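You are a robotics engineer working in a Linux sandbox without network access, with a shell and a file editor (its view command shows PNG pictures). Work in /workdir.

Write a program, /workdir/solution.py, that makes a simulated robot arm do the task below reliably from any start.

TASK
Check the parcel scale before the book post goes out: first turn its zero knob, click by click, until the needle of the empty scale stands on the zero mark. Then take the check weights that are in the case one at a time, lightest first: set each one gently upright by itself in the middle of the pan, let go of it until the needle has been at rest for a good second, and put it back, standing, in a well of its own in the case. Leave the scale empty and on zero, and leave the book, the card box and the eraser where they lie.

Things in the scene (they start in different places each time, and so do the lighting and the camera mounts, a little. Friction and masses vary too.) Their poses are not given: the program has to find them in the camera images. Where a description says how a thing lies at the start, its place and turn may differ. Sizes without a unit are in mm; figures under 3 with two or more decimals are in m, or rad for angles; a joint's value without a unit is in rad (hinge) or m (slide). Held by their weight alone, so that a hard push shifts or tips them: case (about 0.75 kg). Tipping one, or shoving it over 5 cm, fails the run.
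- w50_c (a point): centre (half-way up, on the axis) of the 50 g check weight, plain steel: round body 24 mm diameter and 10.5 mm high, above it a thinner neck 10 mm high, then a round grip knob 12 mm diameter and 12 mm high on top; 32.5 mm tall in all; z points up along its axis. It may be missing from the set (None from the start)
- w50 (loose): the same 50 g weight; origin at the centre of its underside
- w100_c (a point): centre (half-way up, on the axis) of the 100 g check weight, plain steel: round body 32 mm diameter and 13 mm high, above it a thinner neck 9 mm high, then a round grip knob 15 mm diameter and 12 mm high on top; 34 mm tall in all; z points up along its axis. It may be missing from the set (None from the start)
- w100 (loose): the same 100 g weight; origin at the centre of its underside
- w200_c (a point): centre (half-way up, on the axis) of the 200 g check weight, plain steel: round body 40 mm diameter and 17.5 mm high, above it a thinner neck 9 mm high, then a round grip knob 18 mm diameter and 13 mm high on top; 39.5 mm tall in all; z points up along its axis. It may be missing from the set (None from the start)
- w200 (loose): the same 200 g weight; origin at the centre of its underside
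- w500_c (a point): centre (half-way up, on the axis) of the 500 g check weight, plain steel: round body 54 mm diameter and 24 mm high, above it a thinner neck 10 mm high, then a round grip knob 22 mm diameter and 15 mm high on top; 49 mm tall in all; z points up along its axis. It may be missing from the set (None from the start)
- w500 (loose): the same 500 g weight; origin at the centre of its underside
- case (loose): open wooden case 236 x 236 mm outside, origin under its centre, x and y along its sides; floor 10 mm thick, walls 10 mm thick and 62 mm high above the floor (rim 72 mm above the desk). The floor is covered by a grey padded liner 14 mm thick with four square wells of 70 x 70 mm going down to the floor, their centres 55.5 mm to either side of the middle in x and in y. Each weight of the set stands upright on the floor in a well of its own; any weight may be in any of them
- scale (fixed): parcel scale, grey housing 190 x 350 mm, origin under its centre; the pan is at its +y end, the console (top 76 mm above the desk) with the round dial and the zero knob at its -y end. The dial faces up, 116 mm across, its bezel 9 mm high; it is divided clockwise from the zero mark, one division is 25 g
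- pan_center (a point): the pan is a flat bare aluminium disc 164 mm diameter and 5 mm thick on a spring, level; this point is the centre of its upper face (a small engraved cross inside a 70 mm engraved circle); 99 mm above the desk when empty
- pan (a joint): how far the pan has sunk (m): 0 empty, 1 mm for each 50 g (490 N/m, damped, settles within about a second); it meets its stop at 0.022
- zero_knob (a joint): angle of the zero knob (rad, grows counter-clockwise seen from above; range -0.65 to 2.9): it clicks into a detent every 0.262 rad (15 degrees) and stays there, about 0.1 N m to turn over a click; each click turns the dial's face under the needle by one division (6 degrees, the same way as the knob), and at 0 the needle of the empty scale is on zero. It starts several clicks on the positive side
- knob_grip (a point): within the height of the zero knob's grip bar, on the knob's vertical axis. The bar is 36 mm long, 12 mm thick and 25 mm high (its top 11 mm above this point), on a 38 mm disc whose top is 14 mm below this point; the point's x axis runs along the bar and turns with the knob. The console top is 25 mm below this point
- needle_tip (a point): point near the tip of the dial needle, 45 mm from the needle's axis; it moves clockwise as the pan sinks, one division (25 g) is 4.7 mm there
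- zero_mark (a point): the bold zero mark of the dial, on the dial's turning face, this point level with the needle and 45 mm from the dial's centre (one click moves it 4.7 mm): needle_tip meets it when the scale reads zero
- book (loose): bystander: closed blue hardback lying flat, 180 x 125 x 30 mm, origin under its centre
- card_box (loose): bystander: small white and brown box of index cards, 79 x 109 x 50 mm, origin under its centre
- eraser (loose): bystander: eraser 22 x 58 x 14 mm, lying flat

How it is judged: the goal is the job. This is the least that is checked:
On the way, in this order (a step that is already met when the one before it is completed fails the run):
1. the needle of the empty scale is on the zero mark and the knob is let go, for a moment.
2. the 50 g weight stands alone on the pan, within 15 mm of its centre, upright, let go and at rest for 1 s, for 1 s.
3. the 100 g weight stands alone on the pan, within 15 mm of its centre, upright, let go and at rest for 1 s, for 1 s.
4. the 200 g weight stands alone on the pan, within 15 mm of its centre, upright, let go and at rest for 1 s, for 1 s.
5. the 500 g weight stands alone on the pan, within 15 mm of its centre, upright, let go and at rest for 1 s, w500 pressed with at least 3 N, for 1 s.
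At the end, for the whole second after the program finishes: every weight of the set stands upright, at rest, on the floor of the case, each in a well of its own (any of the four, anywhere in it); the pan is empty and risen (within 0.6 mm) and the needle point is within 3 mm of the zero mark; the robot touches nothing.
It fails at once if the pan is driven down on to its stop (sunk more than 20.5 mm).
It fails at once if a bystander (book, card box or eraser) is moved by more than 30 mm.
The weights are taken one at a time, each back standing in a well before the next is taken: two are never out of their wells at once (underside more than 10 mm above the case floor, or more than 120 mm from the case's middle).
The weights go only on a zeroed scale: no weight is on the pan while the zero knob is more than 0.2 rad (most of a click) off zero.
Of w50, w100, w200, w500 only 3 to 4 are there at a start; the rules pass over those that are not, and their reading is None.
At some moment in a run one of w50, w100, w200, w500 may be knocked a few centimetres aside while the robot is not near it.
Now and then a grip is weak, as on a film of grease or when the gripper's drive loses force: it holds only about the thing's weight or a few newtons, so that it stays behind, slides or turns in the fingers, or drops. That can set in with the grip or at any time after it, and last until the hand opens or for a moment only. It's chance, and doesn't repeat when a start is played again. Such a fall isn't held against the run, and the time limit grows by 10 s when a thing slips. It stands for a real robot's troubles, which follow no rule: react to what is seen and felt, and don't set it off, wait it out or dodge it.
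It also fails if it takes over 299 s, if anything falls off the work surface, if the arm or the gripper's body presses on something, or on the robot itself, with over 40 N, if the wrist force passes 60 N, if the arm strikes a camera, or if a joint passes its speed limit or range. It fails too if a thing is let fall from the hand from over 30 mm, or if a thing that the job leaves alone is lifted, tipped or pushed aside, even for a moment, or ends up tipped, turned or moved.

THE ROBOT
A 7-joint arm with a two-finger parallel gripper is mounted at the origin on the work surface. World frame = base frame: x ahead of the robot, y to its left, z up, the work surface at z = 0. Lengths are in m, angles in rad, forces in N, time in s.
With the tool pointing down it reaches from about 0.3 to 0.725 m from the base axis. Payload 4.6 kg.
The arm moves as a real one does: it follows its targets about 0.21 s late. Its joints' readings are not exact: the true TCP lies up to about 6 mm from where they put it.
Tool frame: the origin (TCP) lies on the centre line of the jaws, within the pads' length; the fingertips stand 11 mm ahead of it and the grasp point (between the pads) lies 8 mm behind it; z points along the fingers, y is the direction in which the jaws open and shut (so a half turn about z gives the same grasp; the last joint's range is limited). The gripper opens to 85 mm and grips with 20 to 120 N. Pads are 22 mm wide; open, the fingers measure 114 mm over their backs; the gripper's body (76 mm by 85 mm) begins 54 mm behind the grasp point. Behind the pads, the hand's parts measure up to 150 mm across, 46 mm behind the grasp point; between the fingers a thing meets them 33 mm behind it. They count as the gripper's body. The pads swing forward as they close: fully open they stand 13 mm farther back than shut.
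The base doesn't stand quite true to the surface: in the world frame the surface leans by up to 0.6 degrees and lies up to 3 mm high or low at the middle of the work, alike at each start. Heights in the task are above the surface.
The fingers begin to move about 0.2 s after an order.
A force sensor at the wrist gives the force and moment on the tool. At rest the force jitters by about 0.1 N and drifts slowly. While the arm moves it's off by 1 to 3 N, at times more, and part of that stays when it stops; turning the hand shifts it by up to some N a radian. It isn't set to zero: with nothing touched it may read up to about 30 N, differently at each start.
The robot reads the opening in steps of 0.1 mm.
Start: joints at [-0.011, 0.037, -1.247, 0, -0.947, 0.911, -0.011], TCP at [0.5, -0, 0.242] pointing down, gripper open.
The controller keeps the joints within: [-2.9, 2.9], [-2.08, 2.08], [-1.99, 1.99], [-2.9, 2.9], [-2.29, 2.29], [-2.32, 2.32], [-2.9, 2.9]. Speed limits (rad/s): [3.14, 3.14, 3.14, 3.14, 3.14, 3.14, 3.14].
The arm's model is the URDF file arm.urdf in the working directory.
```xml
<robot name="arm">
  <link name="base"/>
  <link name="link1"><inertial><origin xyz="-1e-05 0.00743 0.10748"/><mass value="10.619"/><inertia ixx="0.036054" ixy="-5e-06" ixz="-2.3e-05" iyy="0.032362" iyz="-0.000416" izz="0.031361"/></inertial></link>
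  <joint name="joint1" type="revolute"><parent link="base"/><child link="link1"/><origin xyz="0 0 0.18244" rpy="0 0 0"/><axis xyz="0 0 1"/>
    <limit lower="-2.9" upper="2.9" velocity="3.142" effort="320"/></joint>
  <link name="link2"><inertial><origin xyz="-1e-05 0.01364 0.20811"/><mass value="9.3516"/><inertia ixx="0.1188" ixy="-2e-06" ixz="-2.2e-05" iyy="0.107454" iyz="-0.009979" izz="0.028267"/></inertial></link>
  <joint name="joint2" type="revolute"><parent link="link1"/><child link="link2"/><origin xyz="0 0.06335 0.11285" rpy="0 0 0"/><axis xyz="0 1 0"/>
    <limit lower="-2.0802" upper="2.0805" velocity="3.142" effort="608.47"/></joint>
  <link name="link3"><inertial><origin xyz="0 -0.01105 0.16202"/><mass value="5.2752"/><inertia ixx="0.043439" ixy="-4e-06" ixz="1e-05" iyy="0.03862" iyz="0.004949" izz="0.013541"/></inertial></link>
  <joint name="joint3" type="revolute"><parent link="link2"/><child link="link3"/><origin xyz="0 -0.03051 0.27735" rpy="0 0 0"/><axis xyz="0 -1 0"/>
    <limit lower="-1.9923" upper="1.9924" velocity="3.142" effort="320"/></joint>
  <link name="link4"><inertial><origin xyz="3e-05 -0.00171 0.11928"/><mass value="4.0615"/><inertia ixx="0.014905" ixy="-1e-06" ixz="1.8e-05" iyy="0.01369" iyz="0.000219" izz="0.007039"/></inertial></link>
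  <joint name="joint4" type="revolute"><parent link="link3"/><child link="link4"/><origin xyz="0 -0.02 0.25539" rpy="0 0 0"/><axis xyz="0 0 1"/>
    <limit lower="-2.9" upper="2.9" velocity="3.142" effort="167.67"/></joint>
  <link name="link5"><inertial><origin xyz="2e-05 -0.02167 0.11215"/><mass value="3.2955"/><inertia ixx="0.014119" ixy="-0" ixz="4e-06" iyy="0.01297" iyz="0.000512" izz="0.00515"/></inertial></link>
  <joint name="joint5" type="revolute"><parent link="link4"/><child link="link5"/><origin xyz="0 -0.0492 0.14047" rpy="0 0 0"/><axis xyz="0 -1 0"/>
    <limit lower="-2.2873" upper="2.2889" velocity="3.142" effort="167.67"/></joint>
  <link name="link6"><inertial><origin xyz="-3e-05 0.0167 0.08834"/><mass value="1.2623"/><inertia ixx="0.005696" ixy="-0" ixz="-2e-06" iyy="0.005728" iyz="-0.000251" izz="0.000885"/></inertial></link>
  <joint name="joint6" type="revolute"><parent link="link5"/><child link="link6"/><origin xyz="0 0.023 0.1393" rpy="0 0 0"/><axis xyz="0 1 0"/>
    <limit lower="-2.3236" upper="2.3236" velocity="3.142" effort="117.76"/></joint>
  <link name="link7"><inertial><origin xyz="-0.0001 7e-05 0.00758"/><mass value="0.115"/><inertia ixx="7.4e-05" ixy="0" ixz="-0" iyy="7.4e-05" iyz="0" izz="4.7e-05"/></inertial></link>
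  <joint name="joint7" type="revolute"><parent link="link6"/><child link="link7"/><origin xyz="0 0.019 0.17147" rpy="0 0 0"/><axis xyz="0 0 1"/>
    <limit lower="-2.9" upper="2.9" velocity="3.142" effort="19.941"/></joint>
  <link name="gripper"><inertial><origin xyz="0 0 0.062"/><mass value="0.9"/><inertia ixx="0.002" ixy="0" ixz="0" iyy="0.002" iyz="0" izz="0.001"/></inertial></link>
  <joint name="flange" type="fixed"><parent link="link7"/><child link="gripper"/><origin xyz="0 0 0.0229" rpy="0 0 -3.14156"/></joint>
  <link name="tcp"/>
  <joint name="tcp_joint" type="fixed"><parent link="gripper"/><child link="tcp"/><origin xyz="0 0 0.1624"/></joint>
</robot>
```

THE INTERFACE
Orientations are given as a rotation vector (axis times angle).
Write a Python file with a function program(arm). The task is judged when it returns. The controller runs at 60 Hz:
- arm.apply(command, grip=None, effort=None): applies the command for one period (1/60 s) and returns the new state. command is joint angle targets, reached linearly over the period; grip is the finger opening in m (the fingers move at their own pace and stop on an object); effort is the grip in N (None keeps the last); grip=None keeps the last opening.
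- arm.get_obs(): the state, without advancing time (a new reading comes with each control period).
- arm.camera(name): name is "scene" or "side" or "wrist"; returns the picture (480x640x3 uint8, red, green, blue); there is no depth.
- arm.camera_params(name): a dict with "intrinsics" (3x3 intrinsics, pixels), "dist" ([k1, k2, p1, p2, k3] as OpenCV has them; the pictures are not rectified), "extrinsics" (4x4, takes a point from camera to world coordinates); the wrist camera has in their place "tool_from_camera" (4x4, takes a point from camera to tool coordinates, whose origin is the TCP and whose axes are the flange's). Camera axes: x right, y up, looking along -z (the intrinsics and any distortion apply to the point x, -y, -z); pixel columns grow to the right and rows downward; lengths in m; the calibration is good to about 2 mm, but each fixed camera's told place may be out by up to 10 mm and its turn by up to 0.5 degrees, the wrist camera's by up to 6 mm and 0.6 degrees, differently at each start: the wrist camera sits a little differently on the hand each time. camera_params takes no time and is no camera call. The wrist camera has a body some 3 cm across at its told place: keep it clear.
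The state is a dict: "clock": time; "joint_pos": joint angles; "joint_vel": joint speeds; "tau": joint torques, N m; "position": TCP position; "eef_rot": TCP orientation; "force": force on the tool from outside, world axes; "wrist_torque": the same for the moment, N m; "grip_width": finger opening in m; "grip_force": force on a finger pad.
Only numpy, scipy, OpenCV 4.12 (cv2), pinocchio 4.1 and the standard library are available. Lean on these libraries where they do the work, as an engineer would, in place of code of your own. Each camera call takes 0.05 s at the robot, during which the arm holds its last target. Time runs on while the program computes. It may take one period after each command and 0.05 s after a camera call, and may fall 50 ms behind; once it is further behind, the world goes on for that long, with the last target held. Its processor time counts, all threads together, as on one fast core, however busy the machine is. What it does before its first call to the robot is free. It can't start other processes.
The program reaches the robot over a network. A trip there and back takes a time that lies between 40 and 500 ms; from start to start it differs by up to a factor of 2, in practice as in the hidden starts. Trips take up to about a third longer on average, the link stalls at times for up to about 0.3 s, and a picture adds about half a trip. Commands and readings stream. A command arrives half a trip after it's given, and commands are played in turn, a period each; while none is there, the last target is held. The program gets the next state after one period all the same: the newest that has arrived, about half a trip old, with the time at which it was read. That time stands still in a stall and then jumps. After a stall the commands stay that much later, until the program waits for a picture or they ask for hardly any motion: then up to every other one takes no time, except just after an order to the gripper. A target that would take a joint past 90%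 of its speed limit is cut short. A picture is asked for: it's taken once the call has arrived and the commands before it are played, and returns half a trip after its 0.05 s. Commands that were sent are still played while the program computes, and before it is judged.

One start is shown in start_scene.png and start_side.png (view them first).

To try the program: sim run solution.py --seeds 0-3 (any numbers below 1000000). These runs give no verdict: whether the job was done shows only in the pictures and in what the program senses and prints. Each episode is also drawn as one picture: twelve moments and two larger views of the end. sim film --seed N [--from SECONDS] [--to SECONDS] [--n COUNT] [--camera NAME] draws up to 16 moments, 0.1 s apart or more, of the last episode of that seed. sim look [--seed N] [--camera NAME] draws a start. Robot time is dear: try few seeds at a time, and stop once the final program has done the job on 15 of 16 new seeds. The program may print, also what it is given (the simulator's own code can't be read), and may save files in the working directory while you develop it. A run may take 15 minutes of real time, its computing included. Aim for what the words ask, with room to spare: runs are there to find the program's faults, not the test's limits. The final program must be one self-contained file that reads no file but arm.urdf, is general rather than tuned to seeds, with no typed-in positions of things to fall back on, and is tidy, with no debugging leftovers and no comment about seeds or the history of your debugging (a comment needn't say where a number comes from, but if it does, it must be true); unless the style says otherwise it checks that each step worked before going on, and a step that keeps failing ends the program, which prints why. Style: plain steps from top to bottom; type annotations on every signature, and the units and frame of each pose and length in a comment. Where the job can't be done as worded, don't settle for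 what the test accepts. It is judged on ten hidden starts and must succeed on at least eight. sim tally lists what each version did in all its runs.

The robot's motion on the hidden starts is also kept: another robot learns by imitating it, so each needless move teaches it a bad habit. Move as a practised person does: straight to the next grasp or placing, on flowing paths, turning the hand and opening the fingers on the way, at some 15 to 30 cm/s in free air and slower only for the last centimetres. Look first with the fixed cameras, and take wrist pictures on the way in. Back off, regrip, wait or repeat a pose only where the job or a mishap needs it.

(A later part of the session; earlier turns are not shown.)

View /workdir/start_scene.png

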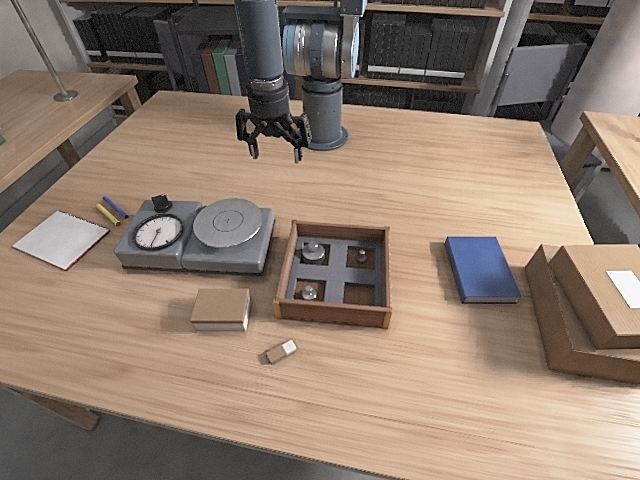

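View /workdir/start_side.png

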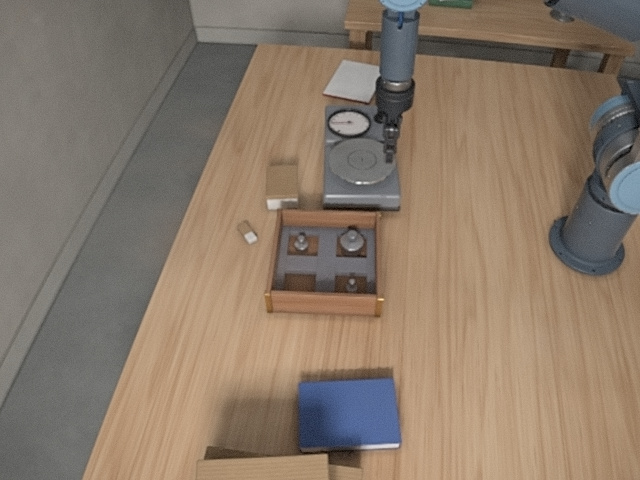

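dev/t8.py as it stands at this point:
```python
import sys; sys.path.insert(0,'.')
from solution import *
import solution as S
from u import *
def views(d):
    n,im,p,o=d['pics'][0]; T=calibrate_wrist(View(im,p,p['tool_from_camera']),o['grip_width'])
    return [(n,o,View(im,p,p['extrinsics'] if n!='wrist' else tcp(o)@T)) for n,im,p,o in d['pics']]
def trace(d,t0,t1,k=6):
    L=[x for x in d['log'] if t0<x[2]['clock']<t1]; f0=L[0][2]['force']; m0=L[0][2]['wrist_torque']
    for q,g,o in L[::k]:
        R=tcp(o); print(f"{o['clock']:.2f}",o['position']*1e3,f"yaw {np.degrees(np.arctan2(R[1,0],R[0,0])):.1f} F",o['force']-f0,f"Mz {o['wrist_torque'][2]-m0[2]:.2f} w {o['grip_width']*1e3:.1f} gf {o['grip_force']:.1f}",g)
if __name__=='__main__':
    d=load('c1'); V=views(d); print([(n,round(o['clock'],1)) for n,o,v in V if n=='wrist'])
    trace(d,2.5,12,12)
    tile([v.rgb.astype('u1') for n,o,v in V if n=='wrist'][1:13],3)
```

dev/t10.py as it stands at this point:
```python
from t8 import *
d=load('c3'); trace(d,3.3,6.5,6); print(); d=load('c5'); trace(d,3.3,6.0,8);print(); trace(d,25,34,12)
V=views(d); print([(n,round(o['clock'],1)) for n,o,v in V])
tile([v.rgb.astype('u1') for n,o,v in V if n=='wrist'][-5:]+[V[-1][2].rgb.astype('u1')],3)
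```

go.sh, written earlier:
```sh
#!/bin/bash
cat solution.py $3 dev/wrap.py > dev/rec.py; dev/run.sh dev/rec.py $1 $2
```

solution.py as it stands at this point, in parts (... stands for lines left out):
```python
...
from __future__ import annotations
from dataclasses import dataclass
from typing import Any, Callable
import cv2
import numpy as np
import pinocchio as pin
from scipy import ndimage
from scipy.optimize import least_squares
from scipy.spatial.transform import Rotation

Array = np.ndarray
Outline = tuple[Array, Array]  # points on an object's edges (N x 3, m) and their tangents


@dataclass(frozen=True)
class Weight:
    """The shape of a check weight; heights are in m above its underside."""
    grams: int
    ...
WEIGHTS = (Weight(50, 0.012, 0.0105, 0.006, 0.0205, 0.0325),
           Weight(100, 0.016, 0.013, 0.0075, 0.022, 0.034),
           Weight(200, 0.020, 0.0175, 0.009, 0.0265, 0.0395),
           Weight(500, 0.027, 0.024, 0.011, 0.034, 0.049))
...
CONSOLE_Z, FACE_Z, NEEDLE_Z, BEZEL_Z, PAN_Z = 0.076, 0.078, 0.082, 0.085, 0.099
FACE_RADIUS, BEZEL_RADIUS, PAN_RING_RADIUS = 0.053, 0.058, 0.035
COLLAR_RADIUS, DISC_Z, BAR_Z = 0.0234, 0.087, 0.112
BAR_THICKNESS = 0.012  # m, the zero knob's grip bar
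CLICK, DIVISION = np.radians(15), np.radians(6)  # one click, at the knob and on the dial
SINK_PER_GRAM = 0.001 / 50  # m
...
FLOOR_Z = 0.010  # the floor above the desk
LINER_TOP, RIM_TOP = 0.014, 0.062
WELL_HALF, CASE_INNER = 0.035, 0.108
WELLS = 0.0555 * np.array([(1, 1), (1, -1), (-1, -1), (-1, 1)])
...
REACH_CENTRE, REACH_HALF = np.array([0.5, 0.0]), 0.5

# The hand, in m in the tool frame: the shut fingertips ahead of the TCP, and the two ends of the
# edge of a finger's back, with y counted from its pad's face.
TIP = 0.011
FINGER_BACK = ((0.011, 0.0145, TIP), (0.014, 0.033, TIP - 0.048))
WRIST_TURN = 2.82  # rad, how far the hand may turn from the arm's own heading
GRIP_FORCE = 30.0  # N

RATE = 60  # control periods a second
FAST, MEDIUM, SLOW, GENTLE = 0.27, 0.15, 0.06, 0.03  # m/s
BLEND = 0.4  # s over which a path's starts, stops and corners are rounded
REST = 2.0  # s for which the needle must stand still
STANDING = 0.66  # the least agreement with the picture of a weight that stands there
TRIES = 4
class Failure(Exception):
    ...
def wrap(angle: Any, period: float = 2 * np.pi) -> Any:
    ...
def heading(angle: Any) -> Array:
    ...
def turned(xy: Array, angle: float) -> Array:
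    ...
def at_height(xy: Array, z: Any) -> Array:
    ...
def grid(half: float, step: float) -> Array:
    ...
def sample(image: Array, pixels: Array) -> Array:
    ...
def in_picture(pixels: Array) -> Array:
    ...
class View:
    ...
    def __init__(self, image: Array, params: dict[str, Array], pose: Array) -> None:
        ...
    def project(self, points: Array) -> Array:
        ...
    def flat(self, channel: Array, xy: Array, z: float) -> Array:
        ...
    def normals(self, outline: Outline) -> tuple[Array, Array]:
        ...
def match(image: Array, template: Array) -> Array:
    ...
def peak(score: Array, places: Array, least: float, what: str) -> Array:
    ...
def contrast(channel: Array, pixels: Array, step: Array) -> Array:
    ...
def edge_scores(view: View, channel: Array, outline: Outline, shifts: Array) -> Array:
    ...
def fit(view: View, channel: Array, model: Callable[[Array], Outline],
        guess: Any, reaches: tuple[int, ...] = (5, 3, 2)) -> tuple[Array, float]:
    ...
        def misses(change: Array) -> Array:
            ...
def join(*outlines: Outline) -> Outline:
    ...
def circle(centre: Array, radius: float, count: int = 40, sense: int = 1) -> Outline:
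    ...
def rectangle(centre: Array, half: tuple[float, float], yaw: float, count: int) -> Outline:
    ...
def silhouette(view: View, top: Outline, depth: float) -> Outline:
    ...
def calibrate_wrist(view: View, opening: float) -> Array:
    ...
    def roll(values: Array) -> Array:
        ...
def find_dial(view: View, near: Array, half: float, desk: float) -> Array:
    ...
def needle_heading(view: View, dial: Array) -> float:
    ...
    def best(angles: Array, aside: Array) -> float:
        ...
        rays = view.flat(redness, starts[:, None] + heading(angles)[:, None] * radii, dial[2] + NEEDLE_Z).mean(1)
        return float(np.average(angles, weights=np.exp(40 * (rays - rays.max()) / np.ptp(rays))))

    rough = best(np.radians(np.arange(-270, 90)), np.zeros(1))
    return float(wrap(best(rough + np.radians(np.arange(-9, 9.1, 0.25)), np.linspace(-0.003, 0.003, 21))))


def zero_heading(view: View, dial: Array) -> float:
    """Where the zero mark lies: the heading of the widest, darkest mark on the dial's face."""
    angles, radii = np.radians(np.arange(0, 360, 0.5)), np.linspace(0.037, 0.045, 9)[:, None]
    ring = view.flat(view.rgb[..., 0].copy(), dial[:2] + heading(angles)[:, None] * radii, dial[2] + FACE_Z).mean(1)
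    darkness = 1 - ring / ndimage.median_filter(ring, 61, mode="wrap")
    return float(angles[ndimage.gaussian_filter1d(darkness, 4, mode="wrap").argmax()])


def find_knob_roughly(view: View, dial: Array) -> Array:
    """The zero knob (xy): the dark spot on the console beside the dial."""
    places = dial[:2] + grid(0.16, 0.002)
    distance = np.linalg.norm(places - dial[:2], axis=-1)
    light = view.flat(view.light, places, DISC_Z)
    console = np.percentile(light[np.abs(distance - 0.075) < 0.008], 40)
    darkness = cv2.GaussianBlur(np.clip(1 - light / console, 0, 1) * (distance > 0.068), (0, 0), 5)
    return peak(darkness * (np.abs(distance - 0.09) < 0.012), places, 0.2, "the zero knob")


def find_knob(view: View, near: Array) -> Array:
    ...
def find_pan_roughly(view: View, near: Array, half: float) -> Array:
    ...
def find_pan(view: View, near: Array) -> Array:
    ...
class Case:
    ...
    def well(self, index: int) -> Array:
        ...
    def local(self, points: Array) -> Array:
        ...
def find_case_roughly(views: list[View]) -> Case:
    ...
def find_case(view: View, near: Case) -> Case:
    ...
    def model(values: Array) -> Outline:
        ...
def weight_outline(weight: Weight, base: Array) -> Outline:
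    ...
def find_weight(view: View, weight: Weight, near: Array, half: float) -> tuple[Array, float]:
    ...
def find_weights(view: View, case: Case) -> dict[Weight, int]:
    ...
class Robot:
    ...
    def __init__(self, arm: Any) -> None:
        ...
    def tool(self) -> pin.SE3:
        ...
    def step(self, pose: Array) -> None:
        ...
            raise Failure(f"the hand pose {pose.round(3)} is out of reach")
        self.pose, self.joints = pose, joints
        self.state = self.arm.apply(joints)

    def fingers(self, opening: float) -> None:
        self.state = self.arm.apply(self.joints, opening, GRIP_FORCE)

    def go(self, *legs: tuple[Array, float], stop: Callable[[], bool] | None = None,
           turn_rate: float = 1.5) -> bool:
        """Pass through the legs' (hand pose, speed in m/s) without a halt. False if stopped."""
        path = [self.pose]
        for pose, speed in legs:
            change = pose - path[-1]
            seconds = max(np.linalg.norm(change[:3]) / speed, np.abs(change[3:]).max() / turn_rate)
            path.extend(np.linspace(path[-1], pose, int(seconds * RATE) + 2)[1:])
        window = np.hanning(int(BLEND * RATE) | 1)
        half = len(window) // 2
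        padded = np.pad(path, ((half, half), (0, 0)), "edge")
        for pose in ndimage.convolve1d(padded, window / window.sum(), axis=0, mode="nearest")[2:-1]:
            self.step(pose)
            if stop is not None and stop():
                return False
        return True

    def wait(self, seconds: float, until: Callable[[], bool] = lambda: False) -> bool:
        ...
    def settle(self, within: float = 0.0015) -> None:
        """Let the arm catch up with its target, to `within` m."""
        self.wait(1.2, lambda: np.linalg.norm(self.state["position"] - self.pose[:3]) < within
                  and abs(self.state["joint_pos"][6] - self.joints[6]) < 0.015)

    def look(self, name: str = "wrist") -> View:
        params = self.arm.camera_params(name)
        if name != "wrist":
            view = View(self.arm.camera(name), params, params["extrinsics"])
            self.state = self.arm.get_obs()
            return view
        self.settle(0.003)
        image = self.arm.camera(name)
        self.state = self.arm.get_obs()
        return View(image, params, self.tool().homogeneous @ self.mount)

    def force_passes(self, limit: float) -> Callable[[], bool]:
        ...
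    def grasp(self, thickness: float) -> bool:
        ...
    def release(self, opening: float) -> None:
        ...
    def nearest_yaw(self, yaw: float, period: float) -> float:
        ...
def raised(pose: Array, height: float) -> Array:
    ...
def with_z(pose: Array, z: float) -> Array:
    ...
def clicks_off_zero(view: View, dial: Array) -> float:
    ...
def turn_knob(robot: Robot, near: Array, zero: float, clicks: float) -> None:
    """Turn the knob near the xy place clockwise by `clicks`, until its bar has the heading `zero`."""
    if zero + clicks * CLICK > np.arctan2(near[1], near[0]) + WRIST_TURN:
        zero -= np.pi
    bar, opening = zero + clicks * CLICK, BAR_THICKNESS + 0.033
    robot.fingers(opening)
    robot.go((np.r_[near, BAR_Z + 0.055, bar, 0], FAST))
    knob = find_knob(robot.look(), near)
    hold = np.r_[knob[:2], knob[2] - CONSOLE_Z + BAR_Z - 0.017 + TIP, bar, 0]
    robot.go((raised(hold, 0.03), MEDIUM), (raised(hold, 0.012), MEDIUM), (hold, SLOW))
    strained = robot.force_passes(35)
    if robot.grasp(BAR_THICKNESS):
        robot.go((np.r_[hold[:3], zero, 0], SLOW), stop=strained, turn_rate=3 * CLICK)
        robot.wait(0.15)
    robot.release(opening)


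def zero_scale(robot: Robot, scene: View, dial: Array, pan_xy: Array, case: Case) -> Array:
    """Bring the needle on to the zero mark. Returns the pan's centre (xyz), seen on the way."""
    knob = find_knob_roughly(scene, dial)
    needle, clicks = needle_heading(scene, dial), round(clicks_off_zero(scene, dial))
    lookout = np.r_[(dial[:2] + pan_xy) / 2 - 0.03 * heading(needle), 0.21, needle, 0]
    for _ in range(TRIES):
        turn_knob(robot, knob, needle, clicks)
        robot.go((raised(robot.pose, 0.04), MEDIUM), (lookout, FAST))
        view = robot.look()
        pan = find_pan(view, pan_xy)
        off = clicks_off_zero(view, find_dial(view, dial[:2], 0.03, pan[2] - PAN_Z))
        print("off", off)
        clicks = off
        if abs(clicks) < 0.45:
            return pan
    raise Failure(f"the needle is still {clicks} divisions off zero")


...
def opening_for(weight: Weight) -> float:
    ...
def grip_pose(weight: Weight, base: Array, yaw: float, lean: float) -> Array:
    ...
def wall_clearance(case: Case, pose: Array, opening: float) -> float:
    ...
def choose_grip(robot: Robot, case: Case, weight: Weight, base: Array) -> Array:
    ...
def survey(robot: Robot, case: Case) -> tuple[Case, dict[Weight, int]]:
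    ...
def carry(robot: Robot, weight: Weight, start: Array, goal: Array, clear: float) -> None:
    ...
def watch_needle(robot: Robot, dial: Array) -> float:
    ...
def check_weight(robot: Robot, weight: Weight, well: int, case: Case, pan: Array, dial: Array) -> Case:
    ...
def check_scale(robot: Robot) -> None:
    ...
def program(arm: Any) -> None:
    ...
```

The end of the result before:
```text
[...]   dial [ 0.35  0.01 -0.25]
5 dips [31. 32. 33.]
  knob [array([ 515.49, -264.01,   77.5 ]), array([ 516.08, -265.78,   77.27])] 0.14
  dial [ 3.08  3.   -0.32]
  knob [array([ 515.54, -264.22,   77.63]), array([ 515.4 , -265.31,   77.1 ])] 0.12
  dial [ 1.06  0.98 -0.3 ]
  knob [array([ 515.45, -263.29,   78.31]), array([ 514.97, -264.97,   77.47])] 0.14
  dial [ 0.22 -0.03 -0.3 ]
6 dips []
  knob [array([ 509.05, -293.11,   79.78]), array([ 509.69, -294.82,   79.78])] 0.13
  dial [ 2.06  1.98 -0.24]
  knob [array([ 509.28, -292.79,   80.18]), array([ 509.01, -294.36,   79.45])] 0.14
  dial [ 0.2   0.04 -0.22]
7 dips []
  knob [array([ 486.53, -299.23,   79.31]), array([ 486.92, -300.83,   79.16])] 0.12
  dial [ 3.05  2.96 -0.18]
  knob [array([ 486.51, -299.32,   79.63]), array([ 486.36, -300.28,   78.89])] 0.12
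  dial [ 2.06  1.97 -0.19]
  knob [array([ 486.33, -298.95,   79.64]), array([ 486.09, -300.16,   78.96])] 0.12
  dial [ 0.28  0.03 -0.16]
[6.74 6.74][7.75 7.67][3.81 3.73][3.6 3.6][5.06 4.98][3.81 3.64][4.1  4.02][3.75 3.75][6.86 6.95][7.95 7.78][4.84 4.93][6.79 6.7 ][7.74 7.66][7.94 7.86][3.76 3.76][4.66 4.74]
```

```bash
cd /workdir; python3 - <<'E'
s=open('solution.py').read()
a=s.index('def zero_heading');b=s.index('def find_knob_roughly')
s=s[:a]+'''def zero_heading(view: View, dial: Array) -> float:
    """Where the zero mark lies: the boldest mark, refined by the long marks that follow it."""
    angles, radii = np.radians(np.arange(0, 360, 0.5)), np.linspace(0.037, 0.046, 10)[:, None]
    places = dial[:2] + heading(angles)[:, None] * radii
    ring = view.flat(view.rgb[..., 0].copy(), places, dial[2] + FACE_Z).mean(1)
    darkness = 1 - ring / ndimage.median_filter(ring, 61, mode="wrap")
    bold = angles[ndimage.gaussian_filter1d(darkness, 4, mode="wrap").argmax()]
    zeros = bold + np.radians(np.arange(-5, 5.1, 0.25))
    marks = ndimage.gaussian_filter1d(np.minimum(darkness, 0.3), 2, mode="wrap")
    long_marks = zeros[:, None] - 4 * DIVISION * np.arange(1, 11)
    return float(zeros[np.interp(long_marks, angles, marks, period=2 * np.pi).sum(1).argmax()])


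'''+s[b:]
s=s.replace('''        self.settle(0.003)
        image = self.arm.camera(name)
        self.state = self.arm.get_obs()
        return View(image, params, self.tool().homogeneous @ self.mount)''','''        self.settle()
        before, image = self.tool(), self.arm.camera(name)
        self.state = self.arm.get_obs()
        tool = pin.SE3.Interpolate(before, self.tool(), 0.4)
        return View(image, params, tool.homogeneous @ self.mount)''').replace("self.joints[6]) < 0.015","self.joints[6]) < 0.01")
s=s.replace("GRIP_FORCE = 30.0","GRIP_FORCE = 20.0")
s=s.replace('''    def go(self, *legs: tuple[Array, float], stop: Callable[[], bool] | None = None,
           turn_rate: float = 1.5) -> bool:
        """Pass through the legs' (hand pose, speed in m/s) without a halt. False if stopped."""
''','''    def path(self, legs: tuple[Leg, ...], turn_rate: float = 1.5) -> Array:
        """A hand pose for each period, passing along the legs without a halt."""
''').replace('''        for pose in ndimage.convolve1d(padded, window / window.sum(), axis=0, mode="nearest")[2:-1]:
            self.step(pose)
            if stop is not None and stop():
''','''        return ndimage.convolve1d(padded, window / window.sum(), axis=0, mode="nearest")[2:-1]

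    def go(self, *legs: Leg, stop: Callable[[], bool] = lambda: False) -> bool:
        """Move along the legs. False if the move was stopped."""
        for pose in self.path(legs):
            self.step(pose)
            if stop():
''').replace("Outline = tuple","Leg = tuple[Array, float]  # a hand pose and the speed (m/s) at which to go there\nOutline = tuple")
s=s.replace('''    strained = robot.force_passes(35)
    if robot.grasp(BAR_THICKNESS):
        robot.go((np.r_[hold[:3], zero, 0], SLOW), stop=strained, turn_rate=3 * CLICK)
        robot.wait(0.15)
''','''    unloaded, give = np.array(robot.state["force"]), np.zeros(5)
    if robot.grasp(BAR_THICKNESS):
        for pose in robot.path(((np.r_[hold[:3], zero, 0], SLOW),), turn_rate=3 * CLICK):
            force = robot.state["force"] - unloaded
            if np.linalg.norm(force) > 40:
                break
            give[:3] += YIELD * force / RATE  # the hand follows the knob's own axis
            robot.step(pose + give)
        robot.wait(0.15)
        print("give", (give*1e3).round(1), force.round(1))
''').replace("TRIES = 4","YIELD = np.array([1.5e-4, 1.5e-4, 0.2e-4])  # m/s for each N on the hand while it turns the knob\nTRIES = 4")
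s=s.replace("abs(clicks) < 0.45","abs(clicks) < 0.3")
open('solution.py','w').write(s)
E
cat > dev/hook1.py <<'E'

_n=[0]
def _hook(s,grip):
    if s.log:
        o=s.log[-1][2]
        if s.g==0 and o['grip_force']>10 and 0.05<o['position'][1]<0.08 and o['position'][2]>0.14 and not _n[0]:
            _n[0]=1; print('DROP',o['clock']); return 0.02
        if _n[0]:
            _n[0]+=1
            if _n[0]==25: return 0.0
    return grip
E
dev/go.sh 8-9 d dev/hook1.py
cat > dev/t12.py <<'E'
from t8 import *
import re
def sc2(view,ch,outline,shifts,n0,st):
    normals = st * view.normals(outline)[1]
    pixels = view.project(outline[0] + shifts[:, None])
    a = contrast(ch, pixels, normals); b = np.abs(contrast(ch, pixels, normals[:, ::-1] * (1, -1)))
    return ((a-b)/(a+b+n0)*in_picture(pixels)).mean(1)
data=[]
for s in (1,2,3,4,5,6,7):
    d=load(f'c{s}'); V=views(d); case=find_case_roughly([V[1][2],V[2][2]]); wells=None
    for n,o,v in V[3:]:
        if n!='wrist': continue
        p=o['position']
        if p[2]>0.23 and p[1]>0.1:
            case=find_case(v,case); wells=wells or find_weights(v,case)
            for i in range(4): data.append(('survey',v,case.well(i),[w for w in wells if wells[w]==i],None))
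            order=iter([w for w in WEIGHTS if w in wells])
        elif abs(p[2]-0.11)<0.004 and p[1]>0.05:
            w=next(order); data.append(('hover',v,case.well(wells[w]),[w],None))
        elif p[1]<0 and p[1]>-0.15 and p[2]<0.15 and o['grip_width']>0.03: data.append(('pan',v,np.r_[p[:2],0.102-w.grams*2e-5],[w],0.02))
for name,f,n0,st in [('lw',lambda v:cv2.merge([v.light,v.warmth]),6,1.5),('lwg',lambda v:cv2.merge([v.light,v.warmth*.7,3*(v.rgb[...,1]-v.rgb[...,::2].mean(-1))]),6,1.5),('lwg blur',lambda v:cv2.GaussianBlur(cv2.merge([v.light,v.warmth*.7,3*(v.rgb[...,1]-v.rgb[...,::2].mean(-1))]),(0,0),1),3,1.5),('lw blur',lambda v:cv2.GaussianBlur(cv2.merge([v.light,v.warmth*.7]),(0,0),1),3,1.5),('lw blur2',lambda v:cv2.GaussianBlur(cv2.merge([v.light,v.warmth*.7]),(0,0),1.5),2,2)]:
    R={}
    for kind,v,c,tr,half in data:
        ch=f(v)
        for w in WEIGHTS:
            if kind!='survey' and w not in tr: continue
            sh=at_height(grid(half or 1.4*(WELL_HALF-w.body_radius),0.001).reshape(-1,2),0); sc=sc2(v,ch,weight_outline(w,c),sh,n0,st)
            if w in tr:
                R.setdefault(kind+' true',[]).append(sc.max()); far=np.linalg.norm(sh-sh[sc.argmax()],axis=1)>0.004; R.setdefault(kind+' 2nd',[]).append(sc[far].max())
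            elif not(tr and tr[0].grams>w.grams): R.setdefault('survey false',[]).append(sc.max())
    print(name,{k:np.percentile(x,[0,10,50,100]) for k,x in R.items()})
E
python3 dev/t12.py
```

```text
seed 8: ran (20.15 s, 0.35 s of it while the program computed)
  peaks (forces smoothed over 0.04 s; joint_speed as a share of its limit): {'wrist_N': 22.06, 'joint_speed': 0.59}
  printed:
    knob [ 0.5441 -0.271   0.0789] 0.9
    give [-3.1  0.7  0.6  0.   0. ] [-4.6  8.5  8.1]
    off 0.12428270414140094
    [ 0.5851409  -0.07231203  0.10069097]
    {200: 0, 100: 2, 500: 3}
    100 [0.4087 0.1678 0.0107] [-3.3  2.9] 0.78 [0.409 0.168 0.042 0.879 0.   ] 0.006000000000000005
    DROP 16.175
    Stopped: slipped
seed 9: ran (22.74 s, 0.41 s of it while the program computed)
  peaks (forces smoothed over 0.04 s; joint_speed as a share of its limit): {'wrist_N': 18.01, 'joint_speed': 0.58}
  printed:
    knob [ 0.5485 -0.306   0.0813] 0.82
    give [-1.4  0.3  0.5  0.   0. ] [-1.6  3.2  6.1]
    off 0.2005008967288152
    [ 0.58804079 -0.107619    0.10164233]
    {50: 0, 500: 1, 200: 2, 100: 3}
    50 [0.4851 0.4222 0.0101] [-3.2  3.9] 0.83 [ 0.485  0.422  0.04  -0.537  0.   ] 0.0054025753285653665
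    DROP 18.55
    Stopped: slipped
seed 8 drawn, picture: /workdir/pics/film_37_8.png
seed 9 drawn, picture: /workdir/pics/film_37_9.png
2 run
lw {'survey true': array([0.54, 0.59, 0.64, 0.75]), 'survey 2nd': array([0.21, 0.25, 0.3 , 0.4 ]), 'survey false': array([0.15, 0.19, 0.26, 0.37]), 'hover true': array([0.23, 0.47, 0.54, 0.66]), 'hover 2nd': array([0.19, 0.21, 0.24, 0.35]), 'pan true': array([0.22, 0.25, 0.32, 0.38]), 'pan 2nd': array([0.18, 0.19, 0.22, 0.29])}
lwg {'survey true': array([0.53, 0.57, 0.63, 0.75]), 'survey 2nd': array([0.21, 0.25, 0.29, 0.39]), 'survey false': array([0.15, 0.19, 0.26, 0.36]), 'hover true': array([0.22, 0.45, 0.51, 0.63]), 'hover 2nd': array([0.18, 0.2 , 0.24, 0.35]), 'pan true': array([0.21, 0.26, 0.32, 0.38]), 'pan 2nd': array([0.17, 0.2 , 0.22, 0.29])}
lwg blur {'survey true': array([0.54, 0.63, 0.69, 0.8 ]), 'survey 2nd': array([0.25, 0.3 , 0.35, 0.51]), 'survey false': array([0.18, 0.21, 0.29, 0.43]), 'hover true': array([0.27, 0.53, 0.59, 0.72]), 'hover 2nd': array([0.22, 0.25, 0.29, 0.41]), 'pan true': array([0.28, 0.34, 0.39, 0.45]), 'pan 2nd': array([0.22, 0.22, 0.27, 0.33])}
lw blur {'survey true': array([0.54, 0.63, 0.69, 0.8 ]), 'survey 2nd': array([0.25, 0.29, 0.36, 0.51]), 'survey false': array([0.18, 0.21, 0.29, 0.43]), 'hover true': array([0.28, 0.53, 0.58, 0.72]), 'hover 2nd': array([0.23, 0.25, 0.29, 0.41]), 'pan true': array([0.29, 0.34, 0.39, 0.45]), 'pan 2nd': array([0.22, 0.22, 0.26, 0.33])}
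lw blur2 {'survey true': array([0.55, 0.64, 0.74, 0.83]), 'survey 2nd': array([0.28, 0.32, 0.41, 0.53]), 'survey false': array([0.19, 0.23, 0.33, 0.52]), 'hover true': array([0.32, 0.58, 0.66, 0.78]), 'hover 2nd': array([0.29, 0.3 , 0.35, 0.41]), 'pan true': array([0.26, 0.38, 0.43, 0.49]), 'pan 2nd': array([0.23, 0.27, 0.3 , 0.37])}
```

```bash
cd /workdir; cat > dev/t10.py <<'E'
from t8 import *
d=load('d8'); trace(d,3.5,7.8,12); W=[]
for n in ('d8','d9'):
    V=views(load(n)); W+=[v.rgb.astype('u1') for n,o,v in V][-3:]
tile(W,3)
E
python3 dev/t10.py
```

View /workdir/dev/a.png

```text
3.52 [ 544.58 -270.97  130.5 ] yaw 111.5 F [0. 0. 0.] Mz 0.00 w 45.0 gf 0.0 0.045
3.72 [ 544.29 -271.02  115.57] yaw 111.5 F [0.22 0.1  0.77] Mz -0.01 w 45.0 gf 0.0 0.0
3.92 [ 544.17 -270.99  110.27] yaw 111.5 F [0.19 0.64 0.4 ] Mz -0.01 w 45.0 gf 0.0 0.0
4.12 [ 544.16 -271.    109.24] yaw 111.5 F [ 0.14 -0.09  0.5 ] Mz -0.01 w 18.0 gf 0.0 0.0
4.32 [ 543.45 -271.45  109.22] yaw 111.5 F [-6.56  5.08 21.  ] Mz -0.04 w 11.4 gf 26.9 0.0
4.52 [ 543.46 -271.44  109.23] yaw 111.5 F [-6.45  4.94 19.13] Mz -0.04 w 11.4 gf 26.7 0.0
4.72 [ 543.37 -271.43  109.26] yaw 109.5 F [-7.09  0.86 14.35] Mz 0.24 w 11.4 gf 26.2 0.0
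4.92 [ 543.19 -271.43  109.28] yaw 102.8 F [-7.47 -2.91 13.53] Mz 0.02 w 11.4 gf 25.9 0.0
5.12 [ 542.93 -271.48  109.27] yaw 94.2 F [-7.94 -4.22 11.33] Mz 0.34 w 11.4 gf 26.2 0.0
5.32 [ 542.66 -271.51  109.28] yaw 85.2 F [-9.78 -2.2  13.76] Mz -0.01 w 11.4 gf 26.0 0.0
5.52 [ 542.36 -271.53  109.25] yaw 76.3 F [-9.98 -0.94 12.76] Mz 0.15 w 11.4 gf 26.1 0.0
5.72 [ 542.07 -271.46  109.25] yaw 67.3 F [-10.83   0.54  13.64] Mz -0.05 w 11.4 gf 26.3 0.0
5.91 [ 541.79 -271.37  109.24] yaw 58.6 F [-8.77  1.59 11.57] Mz 0.03 w 11.4 gf 25.8 0.0
6.12 [ 541.47 -271.2   109.23] yaw 49.3 F [-7.64  1.81 10.97] Mz 0.28 w 11.4 gf 26.3 0.0
6.32 [ 541.24 -271.06  109.25] yaw 40.3 F [-6.06  5.61  9.16] Mz -0.05 w 11.4 gf 25.7 0.0
6.52 [ 541.   -270.82  109.23] yaw 31.4 F [-6.28  5.22  9.35] Mz 0.15 w 11.4 gf 25.7 0.0
6.72 [ 540.84 -270.59  109.23] yaw 22.3 F [-4.74  6.98  8.28] Mz -0.09 w 11.4 gf 25.4 0.0
6.92 [ 540.7  -270.33  109.23] yaw 13.5 F [-5.31  8.8   9.4 ] Mz 0.01 w 11.4 gf 25.5 0.0
7.12 [ 540.61 -270.15  109.22] yaw 8.1 F [-2.64  9.55  6.59] Mz -0.09 w 11.4 gf 25.1 0.0
7.32 [ 540.59 -270.1   109.23] yaw 6.8 F [-1.32  8.48  6.15] Mz -0.12 w 11.4 gf 25.0 0.045
7.52 [ 540.93 -270.35  109.1 ] yaw 6.6 F [-1.02 -0.55  0.83] Mz -0.03 w 32.2 gf 0.0 0.045
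7.72 [ 540.97 -270.38  109.32] yaw 6.5 F [-1.23 -0.17  0.75] Mz -0.03 w 45.0 gf 0.0 0.045
```

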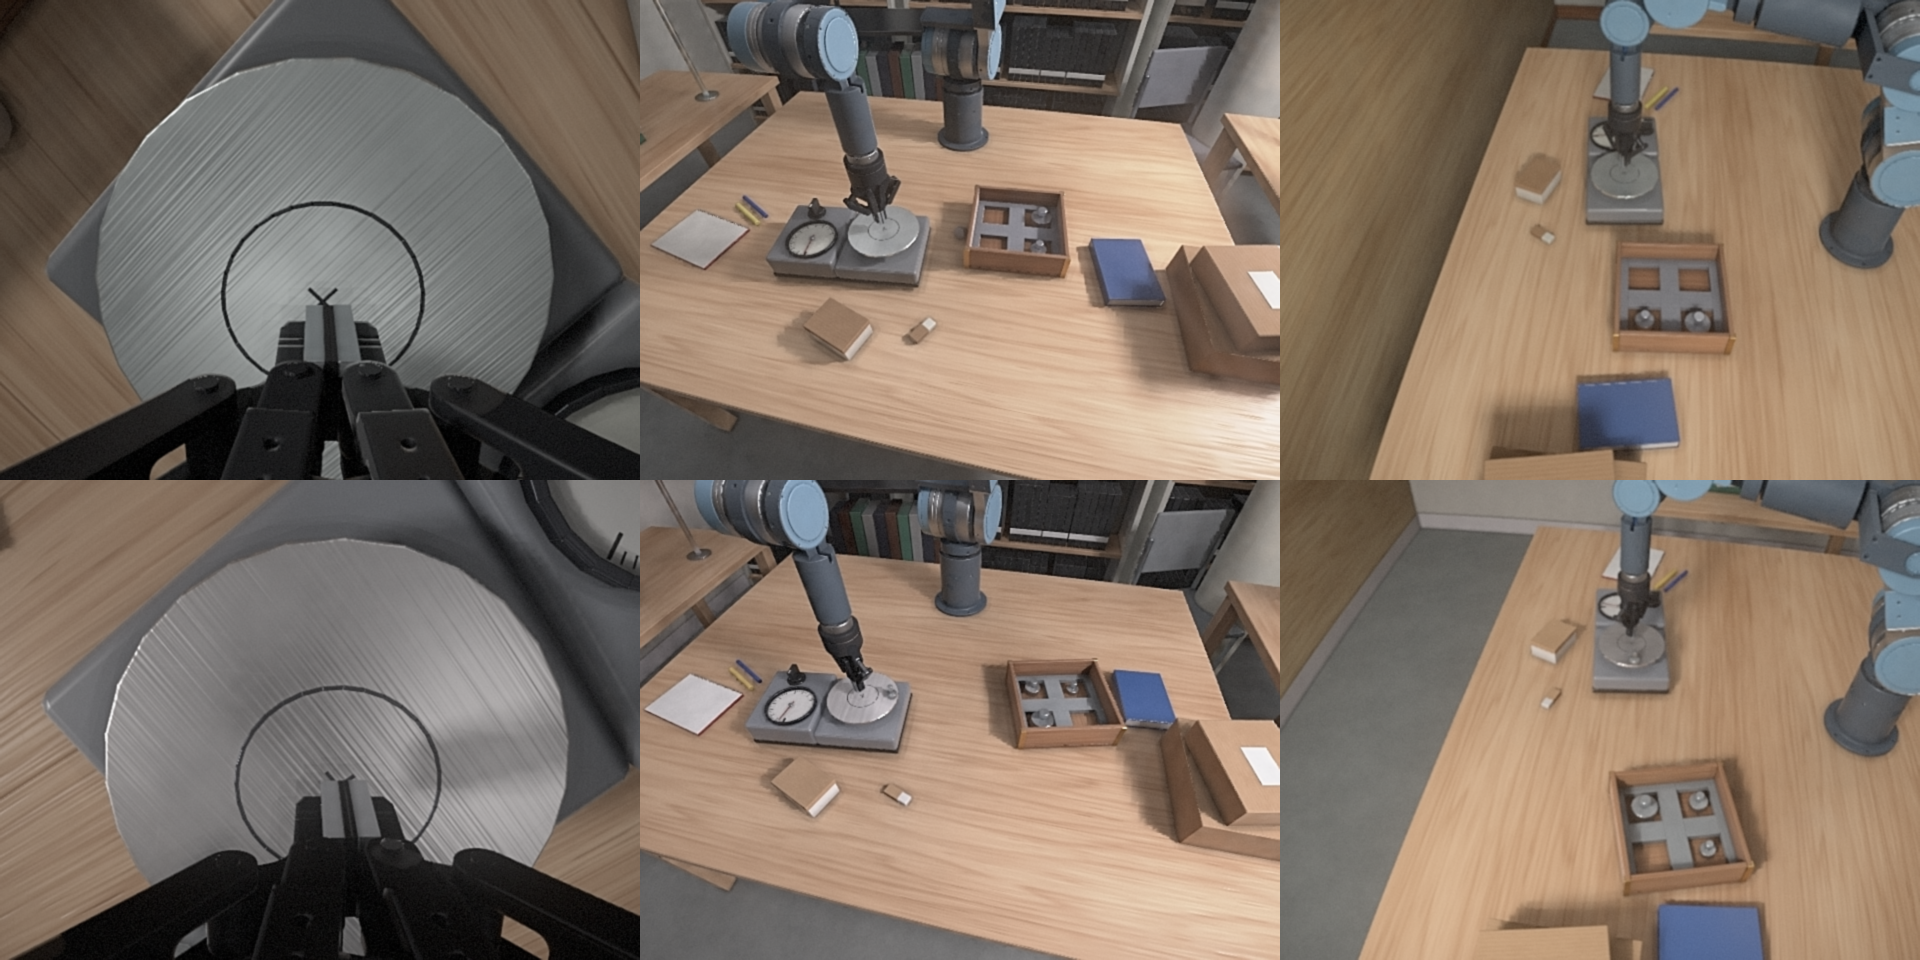

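```bash
cd /workdir; cat > dev/t13.py <<'E'
from t8 import *
W=[]
d=load('b4'); d={'pics':[('wrist',*d['w0']),('scene',*d['scene']),('wrist',*d['p0'])]}; V=views(d); sc=V[1][2]; dial=find_dial(sc,REACH_CENTRE,REACH_HALF,0); n=needle_heading(sc,dial)-0.024
for v in (V[0][2],V[2][2]):
  pan=find_pan(v,find_pan_roughly(sc,dial[:2],0.2))
  for z in (0.05,0.06,0.07):
    im=v.flat(v.rgb,pan[:2]+turned(grid(0.125,0.0004),n),z+0.003).astype('u1').copy()
    for k in (-0.095,0.095):
        i=int(round((k+0.125)/0.0004)); im[i,::3]=(255,0,0); im[::3,i]=(255,0,0)
    W.append(im)
tile(W,3)
for s in range(4):
    d=load(f'a{s}'); V=views({'pics':[('wrist',*d['w0']),('scene',*d['scene']),('wrist',*d['k2']),('wrist',*d['k1'])]})
    L=[V[2][2],V[3][2]]+([views(load(f'c{s}'))[3][2]] if s else [])
    k=find_knob_roughly(V[1][2],find_dial(V[1][2],REACH_CENTRE,REACH_HALF,0))
    for v in L:
        c=find_knob(v,k); x,sh=fit(v,60*np.log(v.light+15),lambda x:silhouette(v,circle(x+(0,0,0.003),0.023,90,-1),0.003),c,(4,2)); print('   ',x*1e3,sh)
E
python3 dev/t13.py
```

View /workdir/dev/a.png

```text
knob [ 0.5  -0.28  0.08] 0.84
    [ 498.42 -284.66   77.23] 0.8555555555555555
knob [ 0.5  -0.28  0.08] 0.7
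    [ 498.53 -284.1    76.67] 0.7666666666666667
knob [ 0.55 -0.31  0.08] 0.64
    [ 554.34 -312.56   79.22] 0.6444444444444445
knob [ 0.55 -0.31  0.08] 0.59
    [ 554.1  -312.62   77.56] 0.5888888888888889
knob [ 0.55 -0.31  0.08] 0.78
    [ 554.92 -312.68   79.18] 0.7777777777777778
knob [ 0.48 -0.29  0.08] 0.8
    [ 481.26 -286.72   78.49] 0.8
knob [ 0.48 -0.29  0.08] 0.83
    [ 481.16 -287.3    77.08] 0.8
knob [ 0.48 -0.29  0.08] 0.9
    [ 482.48 -287.48   78.88] 0.9111111111111111
knob [ 0.49 -0.3   0.08] 0.82
    [ 494.26 -304.49   78.06] 0.8444444444444444
knob [ 0.49 -0.3   0.08] 0.72
    [ 494.05 -304.31   76.92] 0.7222222222222222
knob [ 0.49 -0.31  0.08] 0.88
    [ 494.74 -306.33   77.47] 0.8444444444444444
```

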